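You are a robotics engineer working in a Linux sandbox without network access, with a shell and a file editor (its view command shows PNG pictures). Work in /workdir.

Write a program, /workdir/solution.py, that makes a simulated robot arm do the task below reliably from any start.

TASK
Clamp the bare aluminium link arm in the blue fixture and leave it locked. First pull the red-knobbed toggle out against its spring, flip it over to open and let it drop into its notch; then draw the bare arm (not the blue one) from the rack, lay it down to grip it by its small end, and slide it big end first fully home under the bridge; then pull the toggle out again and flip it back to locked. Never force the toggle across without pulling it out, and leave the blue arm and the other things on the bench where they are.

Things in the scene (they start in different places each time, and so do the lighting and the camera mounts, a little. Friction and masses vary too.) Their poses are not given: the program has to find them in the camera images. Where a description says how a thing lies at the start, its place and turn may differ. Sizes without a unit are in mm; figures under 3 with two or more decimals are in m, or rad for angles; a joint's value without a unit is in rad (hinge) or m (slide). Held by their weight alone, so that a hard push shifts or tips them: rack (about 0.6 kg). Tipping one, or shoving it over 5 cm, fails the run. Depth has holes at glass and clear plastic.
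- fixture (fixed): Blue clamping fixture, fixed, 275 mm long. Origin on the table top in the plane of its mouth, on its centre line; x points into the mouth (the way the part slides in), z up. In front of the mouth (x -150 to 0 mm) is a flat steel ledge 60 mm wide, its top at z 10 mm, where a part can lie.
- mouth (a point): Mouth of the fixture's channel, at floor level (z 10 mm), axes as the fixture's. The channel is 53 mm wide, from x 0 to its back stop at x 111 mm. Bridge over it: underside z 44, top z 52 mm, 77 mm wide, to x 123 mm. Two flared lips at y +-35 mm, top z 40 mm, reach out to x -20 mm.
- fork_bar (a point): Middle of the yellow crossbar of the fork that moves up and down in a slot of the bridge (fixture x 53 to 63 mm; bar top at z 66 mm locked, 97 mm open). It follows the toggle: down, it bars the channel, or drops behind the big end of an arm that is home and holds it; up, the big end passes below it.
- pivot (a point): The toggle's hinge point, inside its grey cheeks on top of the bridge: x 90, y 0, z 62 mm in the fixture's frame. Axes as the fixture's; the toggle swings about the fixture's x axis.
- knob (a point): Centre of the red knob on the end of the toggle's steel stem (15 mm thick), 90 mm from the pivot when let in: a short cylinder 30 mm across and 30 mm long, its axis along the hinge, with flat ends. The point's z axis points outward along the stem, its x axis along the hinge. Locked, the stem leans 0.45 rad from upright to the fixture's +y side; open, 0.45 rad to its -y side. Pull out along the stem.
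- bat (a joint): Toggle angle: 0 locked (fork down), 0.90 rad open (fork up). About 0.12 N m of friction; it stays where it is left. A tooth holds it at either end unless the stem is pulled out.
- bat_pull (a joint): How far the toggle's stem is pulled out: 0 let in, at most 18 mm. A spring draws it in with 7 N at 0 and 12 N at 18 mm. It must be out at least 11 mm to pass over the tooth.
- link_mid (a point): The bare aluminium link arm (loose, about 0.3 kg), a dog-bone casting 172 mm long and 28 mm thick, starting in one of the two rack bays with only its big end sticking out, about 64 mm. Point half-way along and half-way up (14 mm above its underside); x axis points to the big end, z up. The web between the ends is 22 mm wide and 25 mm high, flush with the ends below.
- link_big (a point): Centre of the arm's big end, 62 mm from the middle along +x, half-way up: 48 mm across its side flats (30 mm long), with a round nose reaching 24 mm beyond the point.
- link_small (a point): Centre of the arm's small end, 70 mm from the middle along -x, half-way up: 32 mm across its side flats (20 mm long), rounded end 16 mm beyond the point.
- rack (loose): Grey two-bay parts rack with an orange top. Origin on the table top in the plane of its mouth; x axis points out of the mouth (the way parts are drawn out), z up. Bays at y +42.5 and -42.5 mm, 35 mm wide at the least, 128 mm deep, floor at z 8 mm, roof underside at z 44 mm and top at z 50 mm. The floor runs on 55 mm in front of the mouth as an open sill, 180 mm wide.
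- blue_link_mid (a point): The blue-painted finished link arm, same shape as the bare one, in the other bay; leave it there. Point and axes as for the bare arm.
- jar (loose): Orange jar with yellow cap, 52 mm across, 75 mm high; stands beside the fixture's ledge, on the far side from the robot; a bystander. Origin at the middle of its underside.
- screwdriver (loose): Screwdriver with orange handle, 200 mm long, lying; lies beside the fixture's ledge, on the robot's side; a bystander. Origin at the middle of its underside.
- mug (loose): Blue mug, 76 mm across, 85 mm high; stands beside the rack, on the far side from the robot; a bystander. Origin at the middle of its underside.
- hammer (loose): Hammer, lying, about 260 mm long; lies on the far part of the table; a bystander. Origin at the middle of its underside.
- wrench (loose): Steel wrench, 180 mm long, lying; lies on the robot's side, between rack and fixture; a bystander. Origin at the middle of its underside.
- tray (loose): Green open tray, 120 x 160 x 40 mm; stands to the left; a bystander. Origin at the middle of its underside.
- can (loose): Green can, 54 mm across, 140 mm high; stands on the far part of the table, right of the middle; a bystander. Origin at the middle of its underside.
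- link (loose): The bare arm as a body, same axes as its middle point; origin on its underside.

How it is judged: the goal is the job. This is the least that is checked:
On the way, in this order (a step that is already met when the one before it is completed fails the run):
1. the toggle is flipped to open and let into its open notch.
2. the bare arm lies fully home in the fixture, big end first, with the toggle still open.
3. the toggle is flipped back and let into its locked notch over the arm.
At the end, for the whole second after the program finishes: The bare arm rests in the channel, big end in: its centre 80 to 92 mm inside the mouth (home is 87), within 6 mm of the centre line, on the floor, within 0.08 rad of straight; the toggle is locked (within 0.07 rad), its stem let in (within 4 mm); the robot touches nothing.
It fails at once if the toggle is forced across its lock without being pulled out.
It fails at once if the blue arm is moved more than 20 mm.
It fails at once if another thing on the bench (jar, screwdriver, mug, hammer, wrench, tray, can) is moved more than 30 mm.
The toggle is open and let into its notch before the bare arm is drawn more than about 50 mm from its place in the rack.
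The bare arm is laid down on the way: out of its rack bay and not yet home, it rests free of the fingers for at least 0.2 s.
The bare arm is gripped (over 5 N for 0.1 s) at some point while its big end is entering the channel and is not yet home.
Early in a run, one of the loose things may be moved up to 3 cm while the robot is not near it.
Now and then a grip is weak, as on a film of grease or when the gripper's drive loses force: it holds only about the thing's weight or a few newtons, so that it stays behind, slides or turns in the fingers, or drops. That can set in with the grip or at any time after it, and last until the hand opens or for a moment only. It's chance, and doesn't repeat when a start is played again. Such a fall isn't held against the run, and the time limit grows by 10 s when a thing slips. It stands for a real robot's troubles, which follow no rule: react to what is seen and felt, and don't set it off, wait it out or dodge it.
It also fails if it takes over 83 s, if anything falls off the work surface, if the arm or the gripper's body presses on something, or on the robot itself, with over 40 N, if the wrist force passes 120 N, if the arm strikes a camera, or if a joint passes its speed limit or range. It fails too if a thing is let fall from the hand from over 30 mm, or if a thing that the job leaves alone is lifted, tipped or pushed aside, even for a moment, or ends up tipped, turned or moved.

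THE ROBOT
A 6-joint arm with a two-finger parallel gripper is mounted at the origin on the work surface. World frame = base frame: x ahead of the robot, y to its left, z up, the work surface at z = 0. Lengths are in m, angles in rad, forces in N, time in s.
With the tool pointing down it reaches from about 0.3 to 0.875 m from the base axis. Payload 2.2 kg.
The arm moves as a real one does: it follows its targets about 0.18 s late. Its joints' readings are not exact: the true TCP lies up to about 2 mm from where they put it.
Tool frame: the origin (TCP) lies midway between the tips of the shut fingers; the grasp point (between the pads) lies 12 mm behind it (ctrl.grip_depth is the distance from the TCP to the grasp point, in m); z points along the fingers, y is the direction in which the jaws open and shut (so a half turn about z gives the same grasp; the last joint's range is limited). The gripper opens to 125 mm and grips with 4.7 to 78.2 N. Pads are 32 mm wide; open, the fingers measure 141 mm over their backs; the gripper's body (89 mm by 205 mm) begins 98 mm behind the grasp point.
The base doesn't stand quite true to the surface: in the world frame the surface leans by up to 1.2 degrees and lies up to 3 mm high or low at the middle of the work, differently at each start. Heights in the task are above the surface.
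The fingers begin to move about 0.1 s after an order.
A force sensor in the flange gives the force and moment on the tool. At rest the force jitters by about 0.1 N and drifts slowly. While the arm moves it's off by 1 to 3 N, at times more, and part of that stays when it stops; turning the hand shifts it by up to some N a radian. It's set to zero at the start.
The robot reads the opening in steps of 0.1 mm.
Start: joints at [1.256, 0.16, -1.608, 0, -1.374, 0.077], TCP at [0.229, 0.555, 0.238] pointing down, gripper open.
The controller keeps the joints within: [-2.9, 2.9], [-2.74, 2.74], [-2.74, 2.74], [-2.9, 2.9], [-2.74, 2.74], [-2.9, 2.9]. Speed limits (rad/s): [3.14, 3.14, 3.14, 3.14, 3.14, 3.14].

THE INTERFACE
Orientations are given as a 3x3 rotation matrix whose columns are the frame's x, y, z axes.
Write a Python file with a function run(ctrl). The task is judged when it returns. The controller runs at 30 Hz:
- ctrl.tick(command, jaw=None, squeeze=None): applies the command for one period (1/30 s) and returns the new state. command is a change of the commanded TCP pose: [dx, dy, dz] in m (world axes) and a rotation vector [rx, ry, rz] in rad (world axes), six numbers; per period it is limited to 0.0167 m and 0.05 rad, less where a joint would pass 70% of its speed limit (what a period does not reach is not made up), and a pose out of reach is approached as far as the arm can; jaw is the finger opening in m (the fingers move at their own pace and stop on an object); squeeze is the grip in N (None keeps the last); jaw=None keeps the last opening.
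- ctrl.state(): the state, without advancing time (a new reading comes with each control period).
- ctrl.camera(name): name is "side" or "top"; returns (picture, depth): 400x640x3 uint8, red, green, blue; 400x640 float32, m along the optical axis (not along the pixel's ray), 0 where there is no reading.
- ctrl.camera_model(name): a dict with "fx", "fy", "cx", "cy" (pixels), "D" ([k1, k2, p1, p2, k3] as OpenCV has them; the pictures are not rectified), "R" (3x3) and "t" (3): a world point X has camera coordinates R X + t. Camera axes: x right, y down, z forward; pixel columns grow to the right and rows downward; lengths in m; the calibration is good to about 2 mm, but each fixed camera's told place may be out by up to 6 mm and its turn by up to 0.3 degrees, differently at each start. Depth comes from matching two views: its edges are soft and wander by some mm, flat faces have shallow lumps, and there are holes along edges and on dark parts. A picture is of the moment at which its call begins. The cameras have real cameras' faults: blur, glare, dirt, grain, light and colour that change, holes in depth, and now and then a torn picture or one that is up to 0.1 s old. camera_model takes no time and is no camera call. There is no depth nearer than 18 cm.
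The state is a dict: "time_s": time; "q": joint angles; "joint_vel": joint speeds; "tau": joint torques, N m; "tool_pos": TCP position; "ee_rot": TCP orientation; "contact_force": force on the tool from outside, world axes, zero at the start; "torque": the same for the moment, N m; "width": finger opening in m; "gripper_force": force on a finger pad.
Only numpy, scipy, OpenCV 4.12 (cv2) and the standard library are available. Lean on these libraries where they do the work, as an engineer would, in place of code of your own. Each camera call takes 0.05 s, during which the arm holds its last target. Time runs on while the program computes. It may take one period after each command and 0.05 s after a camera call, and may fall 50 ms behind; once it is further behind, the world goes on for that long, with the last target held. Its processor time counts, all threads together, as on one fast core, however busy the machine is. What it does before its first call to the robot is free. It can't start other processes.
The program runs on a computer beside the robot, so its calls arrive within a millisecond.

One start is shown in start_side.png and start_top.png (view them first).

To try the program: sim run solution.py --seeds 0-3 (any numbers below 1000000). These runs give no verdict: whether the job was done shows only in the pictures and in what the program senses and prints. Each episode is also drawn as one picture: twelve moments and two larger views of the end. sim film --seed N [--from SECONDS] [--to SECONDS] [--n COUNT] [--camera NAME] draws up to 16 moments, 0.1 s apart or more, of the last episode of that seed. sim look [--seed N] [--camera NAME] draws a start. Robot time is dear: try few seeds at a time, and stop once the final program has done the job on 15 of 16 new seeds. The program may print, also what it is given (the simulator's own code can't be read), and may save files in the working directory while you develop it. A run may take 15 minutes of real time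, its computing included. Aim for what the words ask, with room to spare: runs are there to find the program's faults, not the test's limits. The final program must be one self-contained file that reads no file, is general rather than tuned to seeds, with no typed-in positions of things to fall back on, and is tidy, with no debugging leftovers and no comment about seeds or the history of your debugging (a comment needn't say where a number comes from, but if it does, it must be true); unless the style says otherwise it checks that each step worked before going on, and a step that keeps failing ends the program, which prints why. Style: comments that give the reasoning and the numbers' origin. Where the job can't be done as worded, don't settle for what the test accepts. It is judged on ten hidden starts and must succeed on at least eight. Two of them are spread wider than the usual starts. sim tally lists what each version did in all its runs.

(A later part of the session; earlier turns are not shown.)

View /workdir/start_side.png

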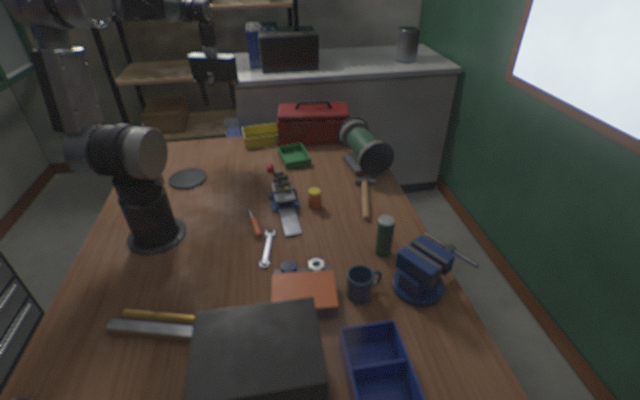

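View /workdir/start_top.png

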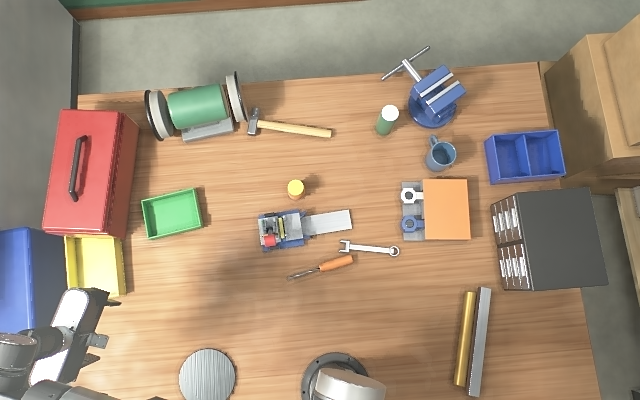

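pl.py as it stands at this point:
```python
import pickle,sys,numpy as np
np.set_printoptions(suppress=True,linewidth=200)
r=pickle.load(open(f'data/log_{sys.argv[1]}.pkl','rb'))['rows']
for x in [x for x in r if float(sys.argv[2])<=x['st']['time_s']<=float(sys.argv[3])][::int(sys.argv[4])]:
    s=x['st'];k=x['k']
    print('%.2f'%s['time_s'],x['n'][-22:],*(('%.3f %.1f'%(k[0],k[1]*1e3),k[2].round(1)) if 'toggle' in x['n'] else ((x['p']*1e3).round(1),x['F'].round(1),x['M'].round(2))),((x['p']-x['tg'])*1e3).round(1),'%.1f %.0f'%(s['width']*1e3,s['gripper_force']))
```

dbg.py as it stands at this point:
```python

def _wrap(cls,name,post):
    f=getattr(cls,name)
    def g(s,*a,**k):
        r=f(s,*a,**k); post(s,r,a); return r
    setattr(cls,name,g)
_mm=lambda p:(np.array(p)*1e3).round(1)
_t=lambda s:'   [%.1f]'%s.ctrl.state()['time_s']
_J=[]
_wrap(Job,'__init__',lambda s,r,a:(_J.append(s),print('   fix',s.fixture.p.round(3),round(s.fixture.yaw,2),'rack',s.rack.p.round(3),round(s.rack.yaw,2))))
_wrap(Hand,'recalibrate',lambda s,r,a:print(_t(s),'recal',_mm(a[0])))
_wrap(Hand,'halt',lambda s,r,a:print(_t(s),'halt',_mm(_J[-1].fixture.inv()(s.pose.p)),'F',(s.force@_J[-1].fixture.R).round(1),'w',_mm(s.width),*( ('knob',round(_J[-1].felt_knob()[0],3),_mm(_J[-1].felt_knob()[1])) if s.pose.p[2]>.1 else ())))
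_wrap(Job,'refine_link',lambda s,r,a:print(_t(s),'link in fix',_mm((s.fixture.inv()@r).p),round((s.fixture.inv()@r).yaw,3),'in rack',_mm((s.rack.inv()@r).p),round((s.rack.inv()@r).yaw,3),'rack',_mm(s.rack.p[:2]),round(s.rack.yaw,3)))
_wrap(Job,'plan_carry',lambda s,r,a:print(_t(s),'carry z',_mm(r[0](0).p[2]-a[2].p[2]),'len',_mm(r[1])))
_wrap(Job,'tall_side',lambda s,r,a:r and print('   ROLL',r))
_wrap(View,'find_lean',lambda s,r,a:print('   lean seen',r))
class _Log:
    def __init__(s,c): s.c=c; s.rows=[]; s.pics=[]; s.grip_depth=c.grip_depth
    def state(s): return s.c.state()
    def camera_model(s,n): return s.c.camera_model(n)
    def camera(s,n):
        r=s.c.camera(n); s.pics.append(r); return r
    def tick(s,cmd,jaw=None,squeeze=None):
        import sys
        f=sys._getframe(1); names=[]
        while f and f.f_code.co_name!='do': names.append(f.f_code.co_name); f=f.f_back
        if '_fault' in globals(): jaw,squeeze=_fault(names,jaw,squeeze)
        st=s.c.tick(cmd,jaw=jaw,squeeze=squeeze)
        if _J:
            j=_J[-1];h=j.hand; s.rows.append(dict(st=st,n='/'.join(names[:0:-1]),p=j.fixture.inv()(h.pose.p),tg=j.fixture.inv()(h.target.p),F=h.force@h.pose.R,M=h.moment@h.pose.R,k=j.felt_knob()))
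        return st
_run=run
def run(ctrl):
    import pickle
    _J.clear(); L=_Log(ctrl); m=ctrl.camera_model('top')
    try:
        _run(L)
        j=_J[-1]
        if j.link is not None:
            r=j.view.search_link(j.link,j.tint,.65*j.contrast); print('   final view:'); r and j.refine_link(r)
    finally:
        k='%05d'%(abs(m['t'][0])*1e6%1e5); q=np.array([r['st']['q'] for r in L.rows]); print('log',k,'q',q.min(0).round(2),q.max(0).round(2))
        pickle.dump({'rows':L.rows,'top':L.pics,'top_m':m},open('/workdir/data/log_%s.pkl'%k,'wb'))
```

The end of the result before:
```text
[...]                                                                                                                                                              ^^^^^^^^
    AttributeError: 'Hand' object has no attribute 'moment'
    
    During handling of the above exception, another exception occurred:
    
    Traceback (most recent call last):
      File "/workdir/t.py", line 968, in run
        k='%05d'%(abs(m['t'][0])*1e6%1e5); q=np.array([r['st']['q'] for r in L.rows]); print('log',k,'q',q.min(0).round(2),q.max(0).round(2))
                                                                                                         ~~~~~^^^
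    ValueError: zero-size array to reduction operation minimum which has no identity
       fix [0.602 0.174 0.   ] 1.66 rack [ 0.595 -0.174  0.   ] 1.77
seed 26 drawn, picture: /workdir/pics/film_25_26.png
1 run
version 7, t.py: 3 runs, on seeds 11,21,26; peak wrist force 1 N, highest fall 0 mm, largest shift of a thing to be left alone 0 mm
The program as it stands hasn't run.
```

```bash
cd /workdir; sed -i "s/M=h.moment@h.pose.R/M=st['torque']@st['ee_rot']/" dbg.py; cat solution.py dbg.py > t.py; sim run t.py --seeds 11,21,26; sim tally | tail -2; wc -l solution.py
```

```text
seed 11: ran (49.36 s, 0.42 s of it while the program computed)
  peaks (forces smoothed over 0.04 s; joint_speed as a share of its limit): {'wrist_N': 28.82, 'joint_speed': 0.56}
  printed:
       fix [0.474 0.16  0.   ] 1.36 rack [ 0.424 -0.251  0.   ] 1.32
       [5.7] halt [-114.6   -0.9   13.8] F [-1.   3.7 12.1] w 10.0
       [5.7] recal [0.  0.  3.8]
       [7.4] recal [ 5.  -1.1 -0. ]
       [12.0] recal [0.4 1.7 0. ]
       [13.0] halt [ 89.7  47.3 148.5] F [  2.9 -10.3 -22.2] w 29.9 knob 0.45 18.8
       [15.4] halt [ 90.5 -50.1 148.9] F [ 7.4 14.9 -4.7] w 29.9 knob -0.473 20.5
       [16.2] halt [ 90.5 -41.8 134.7] F [ 4.6  6.1 -2.2] w 29.9 knob -0.462 4.0
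       lean seen -0.44
     18.2 s  toggle open
       [18.2] link in fix [-433.4    5.5    8. ] -0.039 in rack [-22.6  42.6   8. ] 0.001 rack [ 423.7 -251.4] 1.317
       [24.6] carry z 24.3 len 189.5
     28.0 s  arm laid on the ledge
       [30.5] link in fix [-120.3   -0.6   10. ] 0.007 in rack [290.8  47.7  10. ] 0.043 rack [ 423.4 -251.4] 1.321
       [37.2] halt [-45.7   0.9  15.1] F [-11.7  -1.3  -1.1] w 31.7
     37.6 s  arm home
       [41.9] recal [0.1 0.6 0. ]
       [42.9] halt [ 89.5 -45.8 149.1] F [  3.4   5.  -21.3] w 30.0 knob -0.435 18.7
       [45.3] halt [ 89.5  50.  149.6] F [ -2.7 -12.6  -8. ] w 29.9 knob 0.468 21.0
       [46.0] halt [ 89.5  41.2 133.8] F [-0.2 -3.9  0.2] w 29.9 knob 0.459 3.0
       lean seen 0.45
     47.9 s  toggle locked
       final view:
       [47.9] link in fix [25.7  0.6 10. ] -0.01 in rack [436.6  54.2  10. ] 0.027 rack [ 423.4 -251.4] 1.321
    log 06195 q [-0.36 -0.34 -2.22 -0.02 -1.39 -1.67] [ 1.26  0.24 -1.62  0.14 -0.86  1.06]
seed 21: ran (50.49 s, 0.46 s of it while the program computed)
  peaks (forces smoothed over 0.04 s; joint_speed as a share of its limit): {'wrist_N': 24.62, 'joint_speed': 0.53}
  printed:
       fix [0.572 0.12  0.   ] 1.31 rack [ 0.545 -0.238  0.   ] 1.35
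       [6.4] halt [-104.6   -1.     2.8] F [ 0.8  2.7 19.2] w 10.0
       [6.4] recal [-0.  -0.  -7.2]
       [8.1] recal [-4.9  1.3  0. ]
       [12.7] recal [-1.8 -6.8 -0. ]
       [13.8] halt [ 89.7  46.9 148.5] F [ -0.3 -10.  -19.5] w 30.0 knob 0.447 18.7
       [16.1] halt [ 89.9 -50.6 150.6] F [-0.6 11.6 -8.5] w 29.9 knob -0.469 22.2
       [16.9] halt [ 89.6 -43.1 134.2] F [-1.3  1.9 -2. ] w 29.9 knob -0.475 4.2
       lean seen -0.42000000000000004
     19.0 s  toggle open
       [19.0] link in fix [-373.9 -109.9    8. ] 0.042 in rack [-22.  -42.5   8. ] 0.0 rack [ 544.6 -238.6] 1.351
       ROLL -1.0
       [25.8] carry z 26.7 len 172.0
     29.1 s  arm laid on the ledge
       [31.6] link in fix [-120.8   -0.7   10. ] 0.007 in rack [235.7  55.4  10. ] -0.037 rack [ 544.4 -238.8] 1.353
       [38.2] halt [-46.1   0.6  15.2] F [-10.9  -1.7  -1.3] w 31.7
     38.6 s  arm home
       [43.0] recal [-0.1 -0.2 -0. ]
       [44.0] halt [ 89.7 -45.7 149.2] F [  0.2   3.6 -21.2] w 29.9 knob -0.435 18.8
       [46.4] halt [ 89.2  49.9 149.4] F [ -4.5 -13.1  -7.5] w 29.9 knob 0.469 20.9
       [47.1] halt [ 89.2  41.  133.9] F [-3.7 -1.6 -0.7] w 29.9 knob 0.457 3.0
       lean seen 0.43
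     49.1 s  toggle locked
       final view:
       [49.1] link in fix [24.6 -0.  10. ] -0.004 in rack [381.   49.7  10. ] -0.048 rack [ 544.4 -238.8] 1.353
    log 93020 q [-0.27 -0.13 -1.99 -0.04 -1.37 -1.62] [ 1.26  0.41 -1.47  0.13 -0.92  0.97]
seed 26: ran (50.17 s, 0.43 s of it while the program computed)
  peaks (forces smoothed over 0.04 s; joint_speed as a share of its limit): {'wrist_N': 25.28, 'joint_speed': 0.58}
  printed:
       fix [0.602 0.174 0.   ] 1.66 rack [ 0.595 -0.174  0.   ] 1.77
       [5.8] halt [-85.   -1.1  12.8] F [ 0.4 -0.7  8.2] w 10.0
       [5.8] recal [0.  0.  2.8]
       [7.5] recal [ 5.4  0.5 -0. ]
       [12.1] recal [ 0.1 -0.7 -0. ]
       [13.2] halt [ 89.8  47.  148.4] F [ -0.1 -11.3 -20.7] w 29.9 knob 0.448 18.6
       [15.4] halt [ 90.3 -51.  150.3] F [ 0.4 10.9 -8.2] w 29.9 knob -0.473 22.2
       [16.2] halt [ 90.  -43.3 134.3] F [ 0.8  1.6 -2.1] w 29.9 knob -0.476 4.3
       lean seen -0.45
     18.4 s  toggle open
       [18.4] link in fix [-372.2   79.5    8. ] 0.108 in rack [-22.3  42.5   8. ] 0.0 rack [ 594.8 -173.5] 1.771
       [24.6] carry z 35.0 len 163.4
     28.0 s  arm laid on the ledge
       [30.6] link in fix [-121.3   -0.5   10. ] 0.008 in rack [218.8 -63.5  10. ] -0.098 rack [ 595.  -173.7] 1.769
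       ROLL -1.0
       [37.9] halt [-46.1   0.2  28.6] F [-11.1   0.   -0.5] w 31.6
     38.3 s  arm home
       [42.6] recal [-0.  0.  0.]
       [43.6] halt [ 90.1 -45.8 149. ] F [  0.6   3.  -21.3] w 29.9 knob -0.436 18.7
       [46.0] halt [ 89.4  50.3 149.6] F [ -1.6 -14.5  -8.1] w 29.9 knob 0.472 21.2
       [46.8] halt [ 89.5  41.5 134.4] F [-1.3 -1.2 -1. ] w 29.9 knob 0.459 3.6
       lean seen 0.42
     48.7 s  toggle locked
       final view:
       [48.8] link in fix [24.7  0.5 10. ] -0.007 in rack [364.1 -78.   10. ] -0.113 rack [ 595.  -173.7] 1.769
    log 17199 q [-0.17 -0.07 -1.98 -0.02 -1.38 -1.94] [ 1.26  0.49 -1.37  0.13 -0.91  0.7 ]
seed 11 drawn, picture: /workdir/pics/film_28_11.png
seed 21 drawn, picture: /workdir/pics/film_28_21.png
seed 26 drawn, picture: /workdir/pics/film_28_26.png
3 run
version 8, t.py: 3 runs, on seeds 11,21,26; peak wrist force 29 N, highest fall 0 mm, largest shift of a thing to be left alone 0 mm
The program as it stands hasn't run.
926 solution.py
```

```bash
cd /workdir; cat > fault.py <<'E'

_S={}
def _fault(names,jaw,sq):
    for i,(where,after,kind,dur) in enumerate(FAULTS):
        s=_S.setdefault(i,{'n':0,'on':0,'done':False})
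        if s['done']: continue
        if where in names: s['n']+=1
        if s['n']>after:
            if not s['on']: s['w']=_J[-1].hand.width; print(_t(_J[-1]),'FAULT',where,kind)
            s['on']+=1
            if jaw>0 or s['on']>dur: s['done']=True; continue
            return (jaw,4.7) if kind=='weak' else (s['w']+.0006,sq)
    return jaw,sq
E
go(){ (cat solution.py dbg.py fault.py; echo "FAULTS=$2") > t.py; sim run t.py --seeds $1 | grep -v -e recal; }
go 5 "[('swing_toggle',65,'weak',999),('lay_on_ledge',222,'loose',15)]"
go 9 "[('draw_out',32,'loose',15),('swing_toggle',125,'weak',999)]"
go 16 "[('draw_out',0,'weak',999),('slide_home',150,'loose',10)]"; sim tally | tail -4
```

```text
seed 5: ran (55.9 s, 0.42 s of it while the program computed)
  peaks (forces smoothed over 0.04 s; joint_speed as a share of its limit): {'wrist_N': 30.41, 'joint_speed': 0.53}
  printed:
       fix [0.526 0.13  0.   ] 1.85 rack [ 0.51  -0.249  0.   ] 1.75
       [5.7] halt [-95.2  -1.   13.2] F [ 0.8  2.6 11.5] w 10.0
       [13.1] halt [ 90.1  46.8 148.4] F [ -1.3 -10.2 -19. ] w 29.9 knob 0.447 18.6
       [14.2] FAULT swing_toggle weak
       [14.4] halt [ 90.6   0.  164.7] F [ 0.4  4.4 -1.2] w 30.0 knob 0.001 24.2
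       lean seen 0.020000000000000018
     16.2 s  the knob slipped or stuck in mid-swing
       [19.7] halt [ 90.1   1.2 160.4] F [  0.4  -6.1 -21.2] w 29.9 knob 0.01 19.9
       [21.2] halt [ 90.7 -51.  146.4] F [ 1.1 10.1 -6.7] w 29.9 knob -0.491 18.8
       [22.0] halt [ 90.5 -42.6 134.2] F [ 2.  -0.3  4.9] w 29.9 knob -0.471 3.9
       lean seen -0.41000000000000003
     23.9 s  toggle open
       [23.9] link in fix [-378.9  164.6    8. ] -0.101 in rack [-23.   42.7   8. ] 0.003 rack [ 510.2 -249.4] 1.746
       [30.3] carry z 38.0 len 210.1
       [31.3] FAULT lay_on_ledge loose
       [33.6] halt [-59.8  -4.2  25.9] F [ 2.6  4.1 26. ] w 47.6
     33.9 s  arm laid on the ledge
       [36.3] link in fix [-123.6   -5.3   10. ] 0.004 in rack [ 248.4 -100.7   10. ] 0.106 rack [ 509.8 -249.6] 1.748
       [43.5] halt [-42.   -0.2  16. ] F [-11.4   0.1  -2.1] w 31.7
     43.9 s  arm home
       [49.3] halt [ 90.3 -45.5 149.3] F [ -1.3   2.4 -21.3] w 29.9 knob -0.432 18.8
       [51.7] halt [ 89.6  48.9 149.9] F [ -1.4 -15.9  -6.1] w 29.9 knob 0.46 20.9
       [52.5] halt [ 89.7  39.9 134.5] F [-1.7 -2.8 -2. ] w 29.9 knob 0.444 3.1
       lean seen 0.44
     54.4 s  toggle locked
       final view:
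       [54.5] link in fix [24.9 -0.2 10. ] 0.003 in rack [395.6 -80.5  10. ] 0.105 rack [ 509.8 -249.6] 1.748
    log 63186 q [-0.37 -0.22 -2.17  0.   -1.37 -2.13] [ 1.26  0.36 -1.61  0.15 -0.92  0.49]
seed 5 drawn, picture: /workdir/pics/film_29_5.png
1 run
seed 9: ran (59.08 s, 0.59 s of it while the program computed)
  peaks (forces smoothed over 0.04 s; joint_speed as a share of its limit): {'wrist_N': 27.38, 'joint_speed': 0.57}
  printed:
       fix [0.516 0.146 0.   ] 1.75 rack [ 0.488 -0.194  0.   ] 1.8
       [6.0] halt [-85.   -0.9   7.8] F [ 1.8  2.3 18.1] w 10.0
       [13.4] halt [ 90.   47.  148.4] F [ -1.  -11.3 -22. ] w 29.9 knob 0.448 18.6
       [15.7] halt [ 90.5 -51.3 149.4] F [ 3.2 11.2 -6.8] w 29.9 knob -0.48 21.5
       [16.5] FAULT swing_toggle weak
       [16.5] halt [ 89.9 -44.3 134.9] F [ 2.5  4.8 -4.4] w 30.1 knob -0.483 5.3
       lean seen -0.42000000000000004
     18.5 s  toggle open
       [18.5] link in fix [-348.8   43.1    8. ] 0.055 in rack [-22.  -42.6   8. ] -0.001 rack [ 487.8 -193.6] 1.803
       [23.9] FAULT draw_out loose
       [24.6] halt [-190.    50.7   32.8] F [ 0.5 -1.6 -1.6] w 31.6
     25.9 s  the arm slipped or caught on the way
       [28.8] link in fix [-299.4   45.2    8. ] 0.043 in rack [ 27.2 -43.6   8. ] -0.016 rack [ 487.6 -193.7] 1.806
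       [34.4] carry z 31.2 len 116.8
     37.3 s  arm laid on the ledge
       [40.0] link in fix [-121.5    0.2   10. ] 0.012 in rack [202.4 -98.7  10. ] -0.046 rack [ 487.7 -193.8] 1.805
       [46.8] halt [-45.5   0.   15.7] F [-10.5  -0.2  -2.7] w 31.7
     47.2 s  arm home
       [52.5] halt [ 90.2 -45.6 149.3] F [ -0.1   2.7 -21.6] w 29.9 knob -0.433 18.9
       [54.9] halt [ 89.6  50.7 150. ] F [ -2.2 -12.1  -7.6] w 29.9 knob 0.473 21.8
       [55.7] halt [ 89.6  42.  134.8] F [-1.1 -1.9 -0.8] w 29.9 knob 0.462 4.2
       lean seen 0.45
     57.6 s  toggle locked
       final view:
       [57.7] link in fix [25. -0. 10.] 0.0 in rack [ 348.6 -107.4   10. ] -0.058 rack [ 487.7 -193.8] 1.805
    log 42583 q [-0.2  -0.13 -2.06 -0.01 -1.38 -2.04] [ 1.26  0.27 -1.62  0.13 -0.92  0.65]
seed 9 drawn, picture: /workdir/pics/film_30_9.png
1 run
seed 16: ran (58.18 s, 0.63 s of it while the program computed)
  peaks (forces smoothed over 0.04 s; joint_speed as a share of its limit): {'wrist_N': 26.45, 'joint_speed': 0.59}
  printed:
       fix [0.545 0.158 0.   ] 1.47 rack [ 0.54  -0.242  0.   ] 1.77
       [5.9] halt [-89.7  -0.8   9.1] F [ 1.7 -0.6 10.7] w 10.0
       [13.3] halt [ 89.9  46.6 148.9] F [  2.4 -10.8 -21.4] w 29.9 knob 0.443 18.9
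       [15.6] halt [ 90.9 -50.1 148.5] F [ 7.  15.2 -4.6] w 29.9 knob -0.475 20.1
       [16.4] halt [ 90.8 -41.6 134. ] F [6.3 4.6 1.3] w 29.9 knob -0.463 3.4
       lean seen -0.44
     18.5 s  toggle open
       [18.5] link in fix [-432.8   -0.6    8. ] 0.293 in rack [-24.   42.7   8. ] 0.003 rack [ 540.6 -241.5] 1.763
       [22.9] FAULT draw_out weak
       [24.9] carry z 22.6 len 197.5
     28.3 s  arm laid on the ledge
       [30.8] link in fix [-120.9   -2.3   10. ] 0.005 in rack [274.4 -49.6  10. ] -0.288 rack [ 540.1 -241.8] 1.766
       [35.8] FAULT slide_home loose
     38.5 s  the back stop was not felt (+9 mm from home)
       [40.9] link in fix [11.3 -0.  10. ] 0.0 in rack [401.4 -85.8  10. ] -0.294 rack [ 540.3 -241.6] 1.767
       [45.8] halt [-42.5   0.6  15.3] F [-11.2  -0.6   0.2] w 31.7
     46.2 s  arm home
       [51.6] halt [ 89.9 -45.9 149. ] F [  2.8   3.2 -22.1] w 29.9 knob -0.437 18.7
       [54.0] halt [ 89.5  50.  149.9] F [ -1.6 -15.3  -6.6] w 29.9 knob 0.468 21.4
       [54.8] halt [ 89.7  40.9 134.4] F [ 0.3 -4.5 -5.5] w 29.9 knob 0.454 3.4
       lean seen 0.44
     56.7 s  toggle locked
       final view:
       [56.7] link in fix [25.4  0.2 10. ] -0.003 in rack [414.9 -89.7  10. ] -0.297 rack [ 540.3 -241.6] 1.767
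    log 15319 q [-0.3  -0.16 -2.11 -0.02 -1.37 -2.06] [ 1.26  0.38 -1.52  0.12 -0.92  0.91]
seed 16 drawn, picture: /workdir/pics/film_31_16.png
1 run
version 9, t.py: 1 runs, on seeds 5; peak wrist force 30 N, highest fall 0 mm, largest shift of a thing to be left alone 38 mm
version 10, t.py: 1 runs, on seeds 9; peak wrist force 27 N, highest fall 2 mm, largest shift of a thing to be left alone 0 mm
version 11, t.py: 1 runs, on seeds 16; peak wrist force 26 N, highest fall 0 mm, largest shift of a thing to be left alone 0 mm
The program as it stands hasn't run.
```

```bash
cd /workdir; sim film --seed 5 --from 29 --to 35.5 --n 12 --camera side; python3 pl.py 63186 29.6 34 3; echo;  python3 pl.py 63186 39 43.8 6; echo; python3 pl.py 15319 43 46.2 4
```

```text
picture: /workdir/pics/part_0_5.png
29.61 _ledge/draw_out/follow [-255.4  151.9   24. ] [-1.5  0.6  3.5] [ 0.03 -0.17 -0.01] [-13.4   1.4  -4.2] 47.7 70
29.71 _ledge/draw_out/follow [-247.6  151.3   26.1] [-0.4 -0.2  2.9] [ 0.   -0.53 -0.04] [-12.8   1.5  -6.1] 47.7 70
29.81 _ledge/draw_out/follow [-239.2  151.3   28.4] [-0.6 -1.4  2.5] [ 0.03 -0.38 -0.02] [-12.3   2.4  -3.8] 47.7 70
29.91 _ledge/draw_out/follow [-232.9  150.3   30.7] [-2.  -1.3  2.8] [ 0.12 -0.34 -0.02] [-13.9   2.2  -1.5] 47.7 70
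30.01 _ledge/draw_out/follow [-226.   147.8   32.4] [-1.6  0.7  2.2] [-0.02 -0.35 -0.04] [-14.8   0.5   0.2] 47.7 70
30.11 _ledge/draw_out/follow [-217.4  147.7   32.5] [-1.3 -0.3  2. ] [ 0.05 -0.52 -0.03] [-14.1   1.2   0.3] 47.7 70
30.21 _ledge/draw_out/follow [-208.9  147.3   32.6] [-1.7  0.2  1.6] [ 0.08 -0.53 -0.02] [-11.6   1.5   0.4] 47.7 70
30.31 _ledge/draw_out/follow [-201.6  146.5   32.5] [-0.5  0.   0.9] [ 0.04 -0.46 -0.02] [-6.2  0.9  0.3] 47.7 70
30.41 y_on_ledge/move/follow [-197.2  146.    32.4] [-0.4 -0.3  1.3] [ 0.06 -0.54 -0.04] [-1.9  0.3 -0.5] 47.7 70
30.51 y_on_ledge/move/follow [-195.9  145.6   32.2] [-1.5  0.3  2. ] [-0.02 -0.33 -0.04] [-1.   0.  -4.8] 47.7 70
30.61 y_on_ledge/move/follow [-195.6  147.2   33.5] [-1.6  0.3  3.3] [ 0.08 -0.1  -0.02] [-1.1  1.7 -7.8] 47.7 70
30.71 nk/lay_on_ledge/follow [-193.9  147.1   37.5] [0.3 0.1 2.8] [ 0.06  0.07 -0.01] [ 0.5  1.5 -4.4] 47.7 70
30.81 nk/lay_on_ledge/follow [-192.4  146.1   40.6] [0.8 0.5 2.8] [ 0.05  0.09 -0.02] [ 1.2  0.6 -1.3] 47.7 70
30.91 nk/lay_on_ledge/follow [-192.6  145.8   41.4] [-0.4 -0.1  3.3] [ 0.03  0.01 -0.02] [-2.7  1.1 -0.5] 47.7 70
31.01 nk/lay_on_ledge/follow [-191.6  145.6   41.4] [-0.9 -0.1  3.8] [ 0.07 -0.02 -0.02] [-9.2  3.9 -0.5] 47.7 70
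31.11 nk/lay_on_ledge/follow [-187.   144.3   41.4] [-1.1 -0.6  3.4] [ 0.15 -0.02 -0.01] [-13.5   8.7  -0.6] 47.7 70
31.21 nk/lay_on_ledge/follow [-179.4  140.    41.4] [-0.5 -0.3  2.5] [ 0.07  0.01 -0.01] [-14.4  12.6  -0.5] 47.7 70
31.31 nk/lay_on_ledge/follow [-170.4  134.4   41. ] [-1.3 -1.6  3.7] [0.16 0.08 0.01] [-12.8  15.9  -0.9] 47.7 70
31.41 nk/lay_on_ledge/follow [-162.7  125.5   41.4] [-1.1  0.6  3.2] [0.04 0.1  0.01] [-11.9  16.3  -0.5] 47.7 70
31.51 nk/lay_on_ledge/follow [-155.7  116.    41.7] [-0.   0.3  2.1] [ 0.11 -0.06 -0.  ] [-11.4  16.4  -0.2] 48.2 0
31.61 nk/lay_on_ledge/follow [-150.8  104.7   43.2] [-3.6 -1.7 -4. ] [-0.15 -0.44 -0.06] [-12.6  14.9   1.2] 48.4 3
31.71 nk/lay_on_ledge/follow [-143.6   95.6   42.4] [-1.5  0.3  1.9] [ 0.28 -0.28 -0.01] [-11.4  15.6   0.4] 48.4 3
31.81 nk/lay_on_ledge/follow [-137.1   87.2   41.5] [-2.1 -0.8  1.1] [ 0.05 -0.13  0.02] [-10.8  17.1  -0.5] 48.4 2
31.91 nk/lay_on_ledge/follow [-130.5   77.9   41.1] [-0.4 -0.4  1.7] [ 0.17 -0.14  0.04] [-10.2  17.7  -0.9] 48.4 2
32.01 nk/lay_on_ledge/follow [-124.7   67.9   41.2] [-0.9  0.1  1.9] [ 0.15 -0.21  0.04] [-10.5  17.5  -0.7] 47.7 70
32.11 nk/lay_on_ledge/follow [-118.8   57.6   41.5] [-0.5 -0.9  1.8] [ 0.13 -0.19  0.02] [-10.8  16.9  -0.4] 47.7 70
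32.21 nk/lay_on_ledge/follow [-112.6   48.1   41.5] [-1.4 -0.5  2.8] [ 0.14 -0.18  0.04] [-11.2  16.8  -0.4] 47.7 70
32.31 nk/lay_on_ledge/follow [-106.2   38.4   41.6] [-0.2  0.   2.3] [ 0.13 -0.19  0.03] [-11.9  16.3  -0.4] 47.7 70
32.41 nk/lay_on_ledge/follow [-99.5  29.   41.6] [-0.5  0.8  2. ] [ 0.14 -0.22  0.02] [-13.1  15.5  -0.4] 47.7 70
32.51 nk/lay_on_ledge/follow [-92.1  20.1  41.6] [ 0.1 -0.   2. ] [ 0.11 -0.22  0.02] [-14.6  13.8  -0.4] 47.7 70
32.61 nk/lay_on_ledge/follow [-83.8  12.   41.6] [-0.9 -0.3  1.6] [ 0.08 -0.2   0.02] [-15.4  10.3  -0.4] 47.7 70
32.71 nk/lay_on_ledge/follow [-74.9   5.5  41.6] [-0.5 -0.2  2. ] [ 0.03 -0.16  0.01] [-12.9   5.4  -0.3] 47.7 70
32.81 nk/lay_on_ledge/follow [-66.7   2.   41.7] [-0.1  0.5  3.2] [ 0.05 -0.22  0.01] [-7.4  2.  -0.3] 47.7 70
32.91 y_on_ledge/move/follow [-61.9   0.6  42. ] [-0.7  0.   1.6] [ 0.03 -0.4  -0.  ] [-2.9  0.6  0. ] 47.7 70
33.01 y_on_ledge/move/follow [-60.    0.1  42.1] [-1.1 -0.1  0.5] [ 0.04 -0.56  0.02] [-1.   0.1  2.1] 47.7 70
33.11 y_on_ledge/move/follow [-59.7   0.   41.9] [-1.6 -0.3 -0.6] [ 0.17 -0.55  0.03] [-0.7  0.   5.7] 47.7 70
33.21 y_on_ledge/move/follow [-59.8  -0.8  40.4] [-0.9 -1.6 -6.9] [ 0.39 -1.19  0.12] [-0.8 -0.8  8.1] 47.7 70
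33.31 y_on_ledge/move/follow [-59.9  -2.3  37.7] [-0.1 -1.  -9.1] [ 0.27 -0.89  0.08] [-0.9 -2.3  9.3] 47.7 70
33.41 y_on_ledge/move/follow [-59.9  -3.   34.3] [ 0.1 -1.6 -9.3] [ 0.21 -0.78  0.06] [-0.9 -3.   9.8] 47.6 70
33.51 y_on_ledge/move/follow [-59.7  -3.3  30.6] [ 0.7 -1.4 -9.7] [ 0.16 -0.65  0.03] [-0.7 -3.3  9.9] 47.6 70
33.61 y_on_ledge/move/follow [-59.6  -3.5  26.8] [  1.2  -1.5 -10.2] [ 0.55 -0.08  0.06] [-0.6 -3.5 10. ] 47.6 70
33.71 link/lay_on_ledge/open [-60.   -4.8  25.9] [  2.   -5.2 -31.1] [ 0.71 -0.46  0.17] [-0.5 -1.3 -0.1] 47.6 70
33.81 link/lay_on_ledge/open [-59.6  -5.7  24.8] [ -0.1   0.6 -12.4] [ 0.32  0.01 -0.01] [-0.1 -2.3 -1.2] 56.9 0
33.91 ide/travel/move/follow [-59.1  -2.   23.4] [-0.8 -3.   1.5] [-0.19 -0.11 -0.  ] [ 0.4  1.5 -2.5] 66.7 0

39.01 /take_link/settle/wait [-194.1   -7.1   52.3] [-0.3 -0.4  0.1] [ 0.09 -0.08  0.01] [-0.5 -1.6  2.3] 56.0 0
39.21 /take_link/move/follow [-193.9   -6.4   50.5] [ 0.  -0.3 -0.4] [ 0.08 -0.09 -0.  ] [-0.3 -0.9  8.4] 56.0 0
39.41 /take_link/move/follow [-193.8   -5.6   40. ] [0.5 0.2 0. ] [ 0.09 -0.08  0.  ] [-0.2 -0.  11.3] 56.0 0
39.61 /take_link/move/follow [-193.5   -5.3   26.3] [ 0.4  0.1 -0.7] [ 0.09 -0.09  0.01] [ 0.1  0.2 10.9] 56.0 0
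39.81 de_home/take_link/grip [-193.2   -4.5   15.1] [ 0.4 -0.6  0.9] [ 0.09 -0.07 -0.  ] [0.3 1.  1.1] 56.0 0
40.01 de_home/take_link/grip [-193.6   -5.8   14.2] [ 0.3  0.4 -0.4] [ 0.05 -0.07 -0.  ] [-0.  -0.2  0.2] 32.0 15
40.21 me/take_link/grip/wait [-193.6   -5.7   14.2] [ 0.1  0.7 -0.3] [ 0.09 -0.05 -0.  ] [-0.  -0.2  0.2] 32.0 9
40.41 slide_home/move/follow [-193.6   -5.7   14.1] [-0.1 -0.3 -0.7] [ 0.13 -0.1  -0.02] [-0.  -0.9 -0.1] 32.0 8
40.61 slide_home/move/follow [-192.9   -3.5   13.5] [-0.3  0.8 -0.1] [-0.06 -0.14  0.03] [ 0.7 -3.5 -2. ] 32.0 8
40.81 slide_home/move/follow [-192.    -0.1   14.8] [-0.5  0.8  0.8] [-0.01 -0.31  0.04] [-8.9 -0.1 -0.7] 32.0 8
41.01 slide_home/move/follow [-181.3    0.6   15.3] [-1.6  0.6  0.1] [ 0.05 -0.26 -0.03] [-13.9   0.6  -0.2] 31.7 70
41.21 slide_home/move/follow [-165.1    0.4   15.2] [0.1 0.3 1. ] [ 0.09 -0.19 -0.01] [-13.5   0.4  -0.3] 31.7 70
41.41 slide_home/move/follow [-149.2    0.3   15.2] [-0.7 -0.6  0.9] [ 0.12 -0.19 -0.01] [-13.3   0.3  -0.3] 31.7 70
41.61 slide_home/move/follow [-133.6    0.2   15.3] [-1.4 -0.1  2. ] [ 0.1  -0.22 -0.01] [-13.4   0.2  -0.2] 31.7 70
41.81 slide_home/move/follow [-117.9    0.1   15.3] [-0.2  0.   2.1] [ 0.11 -0.24 -0.01] [-13.5   0.1  -0.2] 31.7 70
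42.01 slide_home/move/follow [-102.2    0.1   15.3] [0.1 0.1 2.2] [ 0.08 -0.25 -0.02] [-13.5   0.1  -0.2] 31.7 70
42.21 slide_home/move/follow [-86.5   0.1  15.4] [-0.5 -1.   1.8] [ 0.09 -0.25 -0.01] [-13.5   0.1  -0.1] 31.7 70
42.41 slide_home/move/follow [-70.8   0.1  15.4] [-0.2 -0.1  3.3] [ 0.08 -0.26 -0.01] [-13.5   0.1  -0.1] 31.7 70
42.61 slide_home/move/follow [-55.9   0.1  15.4] [ 1.3 -0.3  2.6] [ 0.12 -0.16 -0.  ] [-4.5  0.1 -0.1] 31.7 70
42.81 slide_home/move/follow [-51.    0.1  15.3] [ 0.1 -0.1  2.6] [ 0.11 -0.26 -0.  ] [-3.1  0.1 -0.2] 31.7 70
43.01 slide_home/move/follow [-47.5   0.1  15.3] [0.  0.1 2.8] [ 0.09 -0.27 -0.01] [-3.2  0.1 -0.2] 31.7 70
43.21 slide_home/move/follow [-43.8   0.1  15.3] [-0.2 -0.5  2.9] [ 0.09 -0.27 -0.01] [-3.1  0.1 -0.2] 31.7 70
43.41 slide_home/move/follow [-42.   -0.   15.6] [-5.8  0.   2.8] [ 0.1  -2.18 -0.02] [-4.8 -0.   0.1] 31.7 70
43.61 slide_home/move/follow [-42.   -0.4  16.1] [-12.4  -0.3   2. ] [ 0.14 -2.63 -0.04] [-0.  -0.2  0.8] 31.7 70

43.01 /take_link/settle/wait [-57.9   1.5  52.8] [-0.6 -0.7  1.3] [-0.01 -0.02 -0.01] [0.8 1.5 2.8] 56.0 0
43.14 /take_link/settle/wait [-57.3  -1.2  52.2] [-0.1  0.1 -0.7] [-0.03 -0.01 -0.01] [ 1.4 -1.2  2.2] 56.0 0
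43.27 /take_link/move/follow [-57.9  -1.   51.5] [-0.3 -0.3  0.1] [-0.   -0.02 -0.01] [ 0.8 -0.9  2.9] 56.0 0
43.41 /take_link/move/follow [-58.1  -1.1  49.7] [-0.3 -0.6 -0.6] [-0.03 -0.01 -0.01] [ 0.5 -1.1  9.8] 56.0 0
43.54 /take_link/move/follow [-58.5  -0.5  42.3] [ 0.3 -0.   0.2] [-0.02 -0.02 -0.02] [ 0.2 -0.5 11.5] 56.0 0
43.67 /take_link/move/follow [-58.8   0.2  33. ] [ 0.1 -0.1 -0.1] [-0.02 -0.01 -0.02] [-0.1  0.3 11.1] 56.0 0
43.81 /take_link/move/follow [-58.8   0.1  24.1] [0.5 0.1 0. ] [-0.03 -0.01 -0.01] [-0.1  0.1  9.8] 56.0 0
43.94 de_home/take_link/grip [-59.    0.7  16.3] [0.  0.2 0.5] [-0.01 -0.03 -0.01] [-0.3  0.7  2.3] 56.0 0
44.08 de_home/take_link/grip [-58.8   0.3  14.2] [ 0.1 -0.1  0.4] [-0.05 -0.01 -0.02] [-0.2  0.3  0.2] 46.7 0
44.21 de_home/take_link/grip [-58.7  -0.2  14.3] [ 0.  -0.4 -0.9] [ 0.04  0.02 -0.01] [-0.  -0.1  0.3] 32.0 15
44.34 me/take_link/grip/wait [-58.7  -0.2  14.3] [ 0.  -0.4 -0.4] [ 0.07  0.   -0.01] [ 0.  -0.2  0.3] 31.7 70
44.48 me/take_link/grip/wait [-58.7  -0.2  14.3] [-0.1 -0.7 -1.2] [ 0.15  0.   -0.02] [ 0.  -0.2  0.3] 31.7 70
44.61 slide_home/move/follow [-58.7  -0.2  14.3] [ 0.  -0.7 -2.1] [ 0.18  0.01 -0.03] [ 0.  -0.2 -0.7] 31.7 70
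44.74 slide_home/move/follow [-58.7  -0.2  14.3] [ 0.  -0.8 -2.3] [ 0.18  0.01 -0.05] [-0.9 -0.2 -1.2] 31.7 70
44.88 slide_home/move/follow [-58.7  -0.2  14.3] [-0.3 -0.2 -1.7] [-0.07 -0.26  0.01] [-6.5 -0.2 -1.2] 31.7 70
45.01 slide_home/move/follow [-55.3   0.9  14.3] [-0.3 -0.4  0.4] [-0.02 -0.06  0.  ] [-4.5  0.9 -1.2] 31.7 70
45.14 slide_home/move/follow [-52.5   0.8  14.6] [-0.5 -0.4  2.4] [ 0.   -0.14 -0.01] [-4.1  0.8 -0.9] 31.7 70
45.27 slide_home/move/follow [-49.8   0.6  14.8] [-0.  -0.   2.5] [-0.02 -0.19 -0.02] [-3.7  0.6 -0.7] 31.7 70
45.41 slide_home/move/follow [-47.2   0.3  15.1] [-0.1 -0.1  2.8] [-0.03 -0.19 -0.01] [-3.5  0.3 -0.4] 31.7 70
45.54 slide_home/move/follow [-45.    0.2  15.3] [-1.7 -0.2  2. ] [-0.13 -1.08  0.07] [-3.7  0.2 -0.2] 31.7 70
45.67 slide_home/move/follow [-43.7   0.6  15.1] [-5.  -0.2  1.8] [-0.13 -0.96  0.05] [-4.7  0.6 -0.4] 31.7 70
45.81 slide_home/move/follow [-42.5   0.6  15.2] [-8.2  0.1  0.7] [-0.25 -2.48  0.16] [-5.9  0.6 -0.3] 31.7 70
45.94 slide_home/move/follow [-42.5   0.6  15.3] [-12.7   0.7  -0.4] [-0.23 -2.41  0.13] [-0.  -0.1  0.5] 31.7 70
46.08 d_link/slide_home/open [-42.5   0.5  15.4] [-9.   0.1  0.2] [-0.08 -1.74  0.04] [-0.  -0.3  1.4] 31.7 70
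```

View /workdir/pics/part_0_5.png

```bash
cd /workdir; cat > weak.py <<'E'
import pickle,glob,sys,numpy as np,itertools
for f in sys.argv[1:] or glob.glob('data/log_*.pkl'):
    r=pickle.load(open(f,'rb'))['rows']
    def w(x):
        n=x['n']; return ('swing' in n or 'lay_on' in n or 'slide_home' in n) and 'take_link' not in n and 'open' not in n and x['st']['gripper_force']<30
    print(f[9:14],[(g[0]['n'].split('/')[1],round(g[0]['st']['time_s'],1),round(g[-1]['st']['time_s'],1),round(float(np.median([x['st']['gripper_force'] for x in g])),1)) for k,g in ((k,list(g)) for k,g in itertools.groupby(r,w)) if k])
E
python3 weak.py
```

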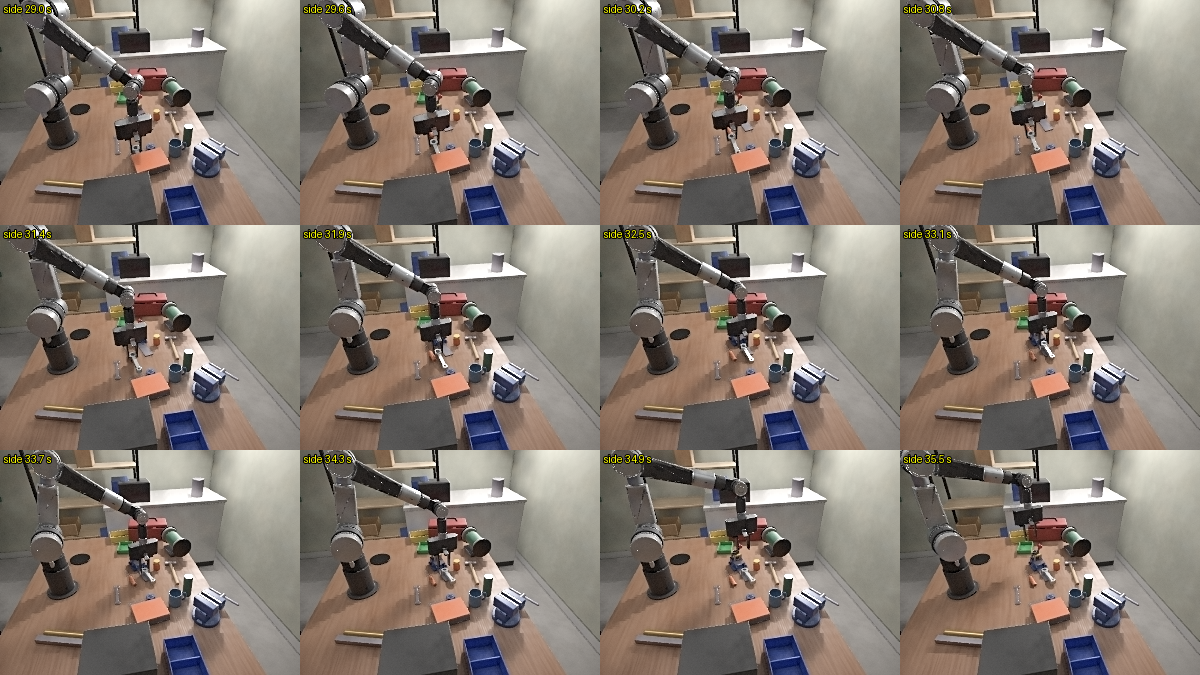

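```text
12711 []
17199 []
93020 []
48411 []
06195 []
63186 [('swing_toggle', 14.2, 14.4, 4.7), ('lay_on_ledge', 31.5, 31.9, 2.3), ('slide_home', 40.3, 40.9, 7.5)]
57440 []
15319 [('lay_on_ledge', 22.9, 28.1, 4.7), ('slide_home', 34.7, 35.1, 12.6), ('slide_home', 35.9, 36.2, 0.0), ('slide_home', 45.6, 45.6, 23.3)]
42583 [('swing_toggle', 16.5, 16.5, 5.0), ('lay_on_ledge', 24.0, 24.5, 0.0), ('lay_on_ledge', 24.5, 25.5, 0.0)]
08957 []
23018 []
```

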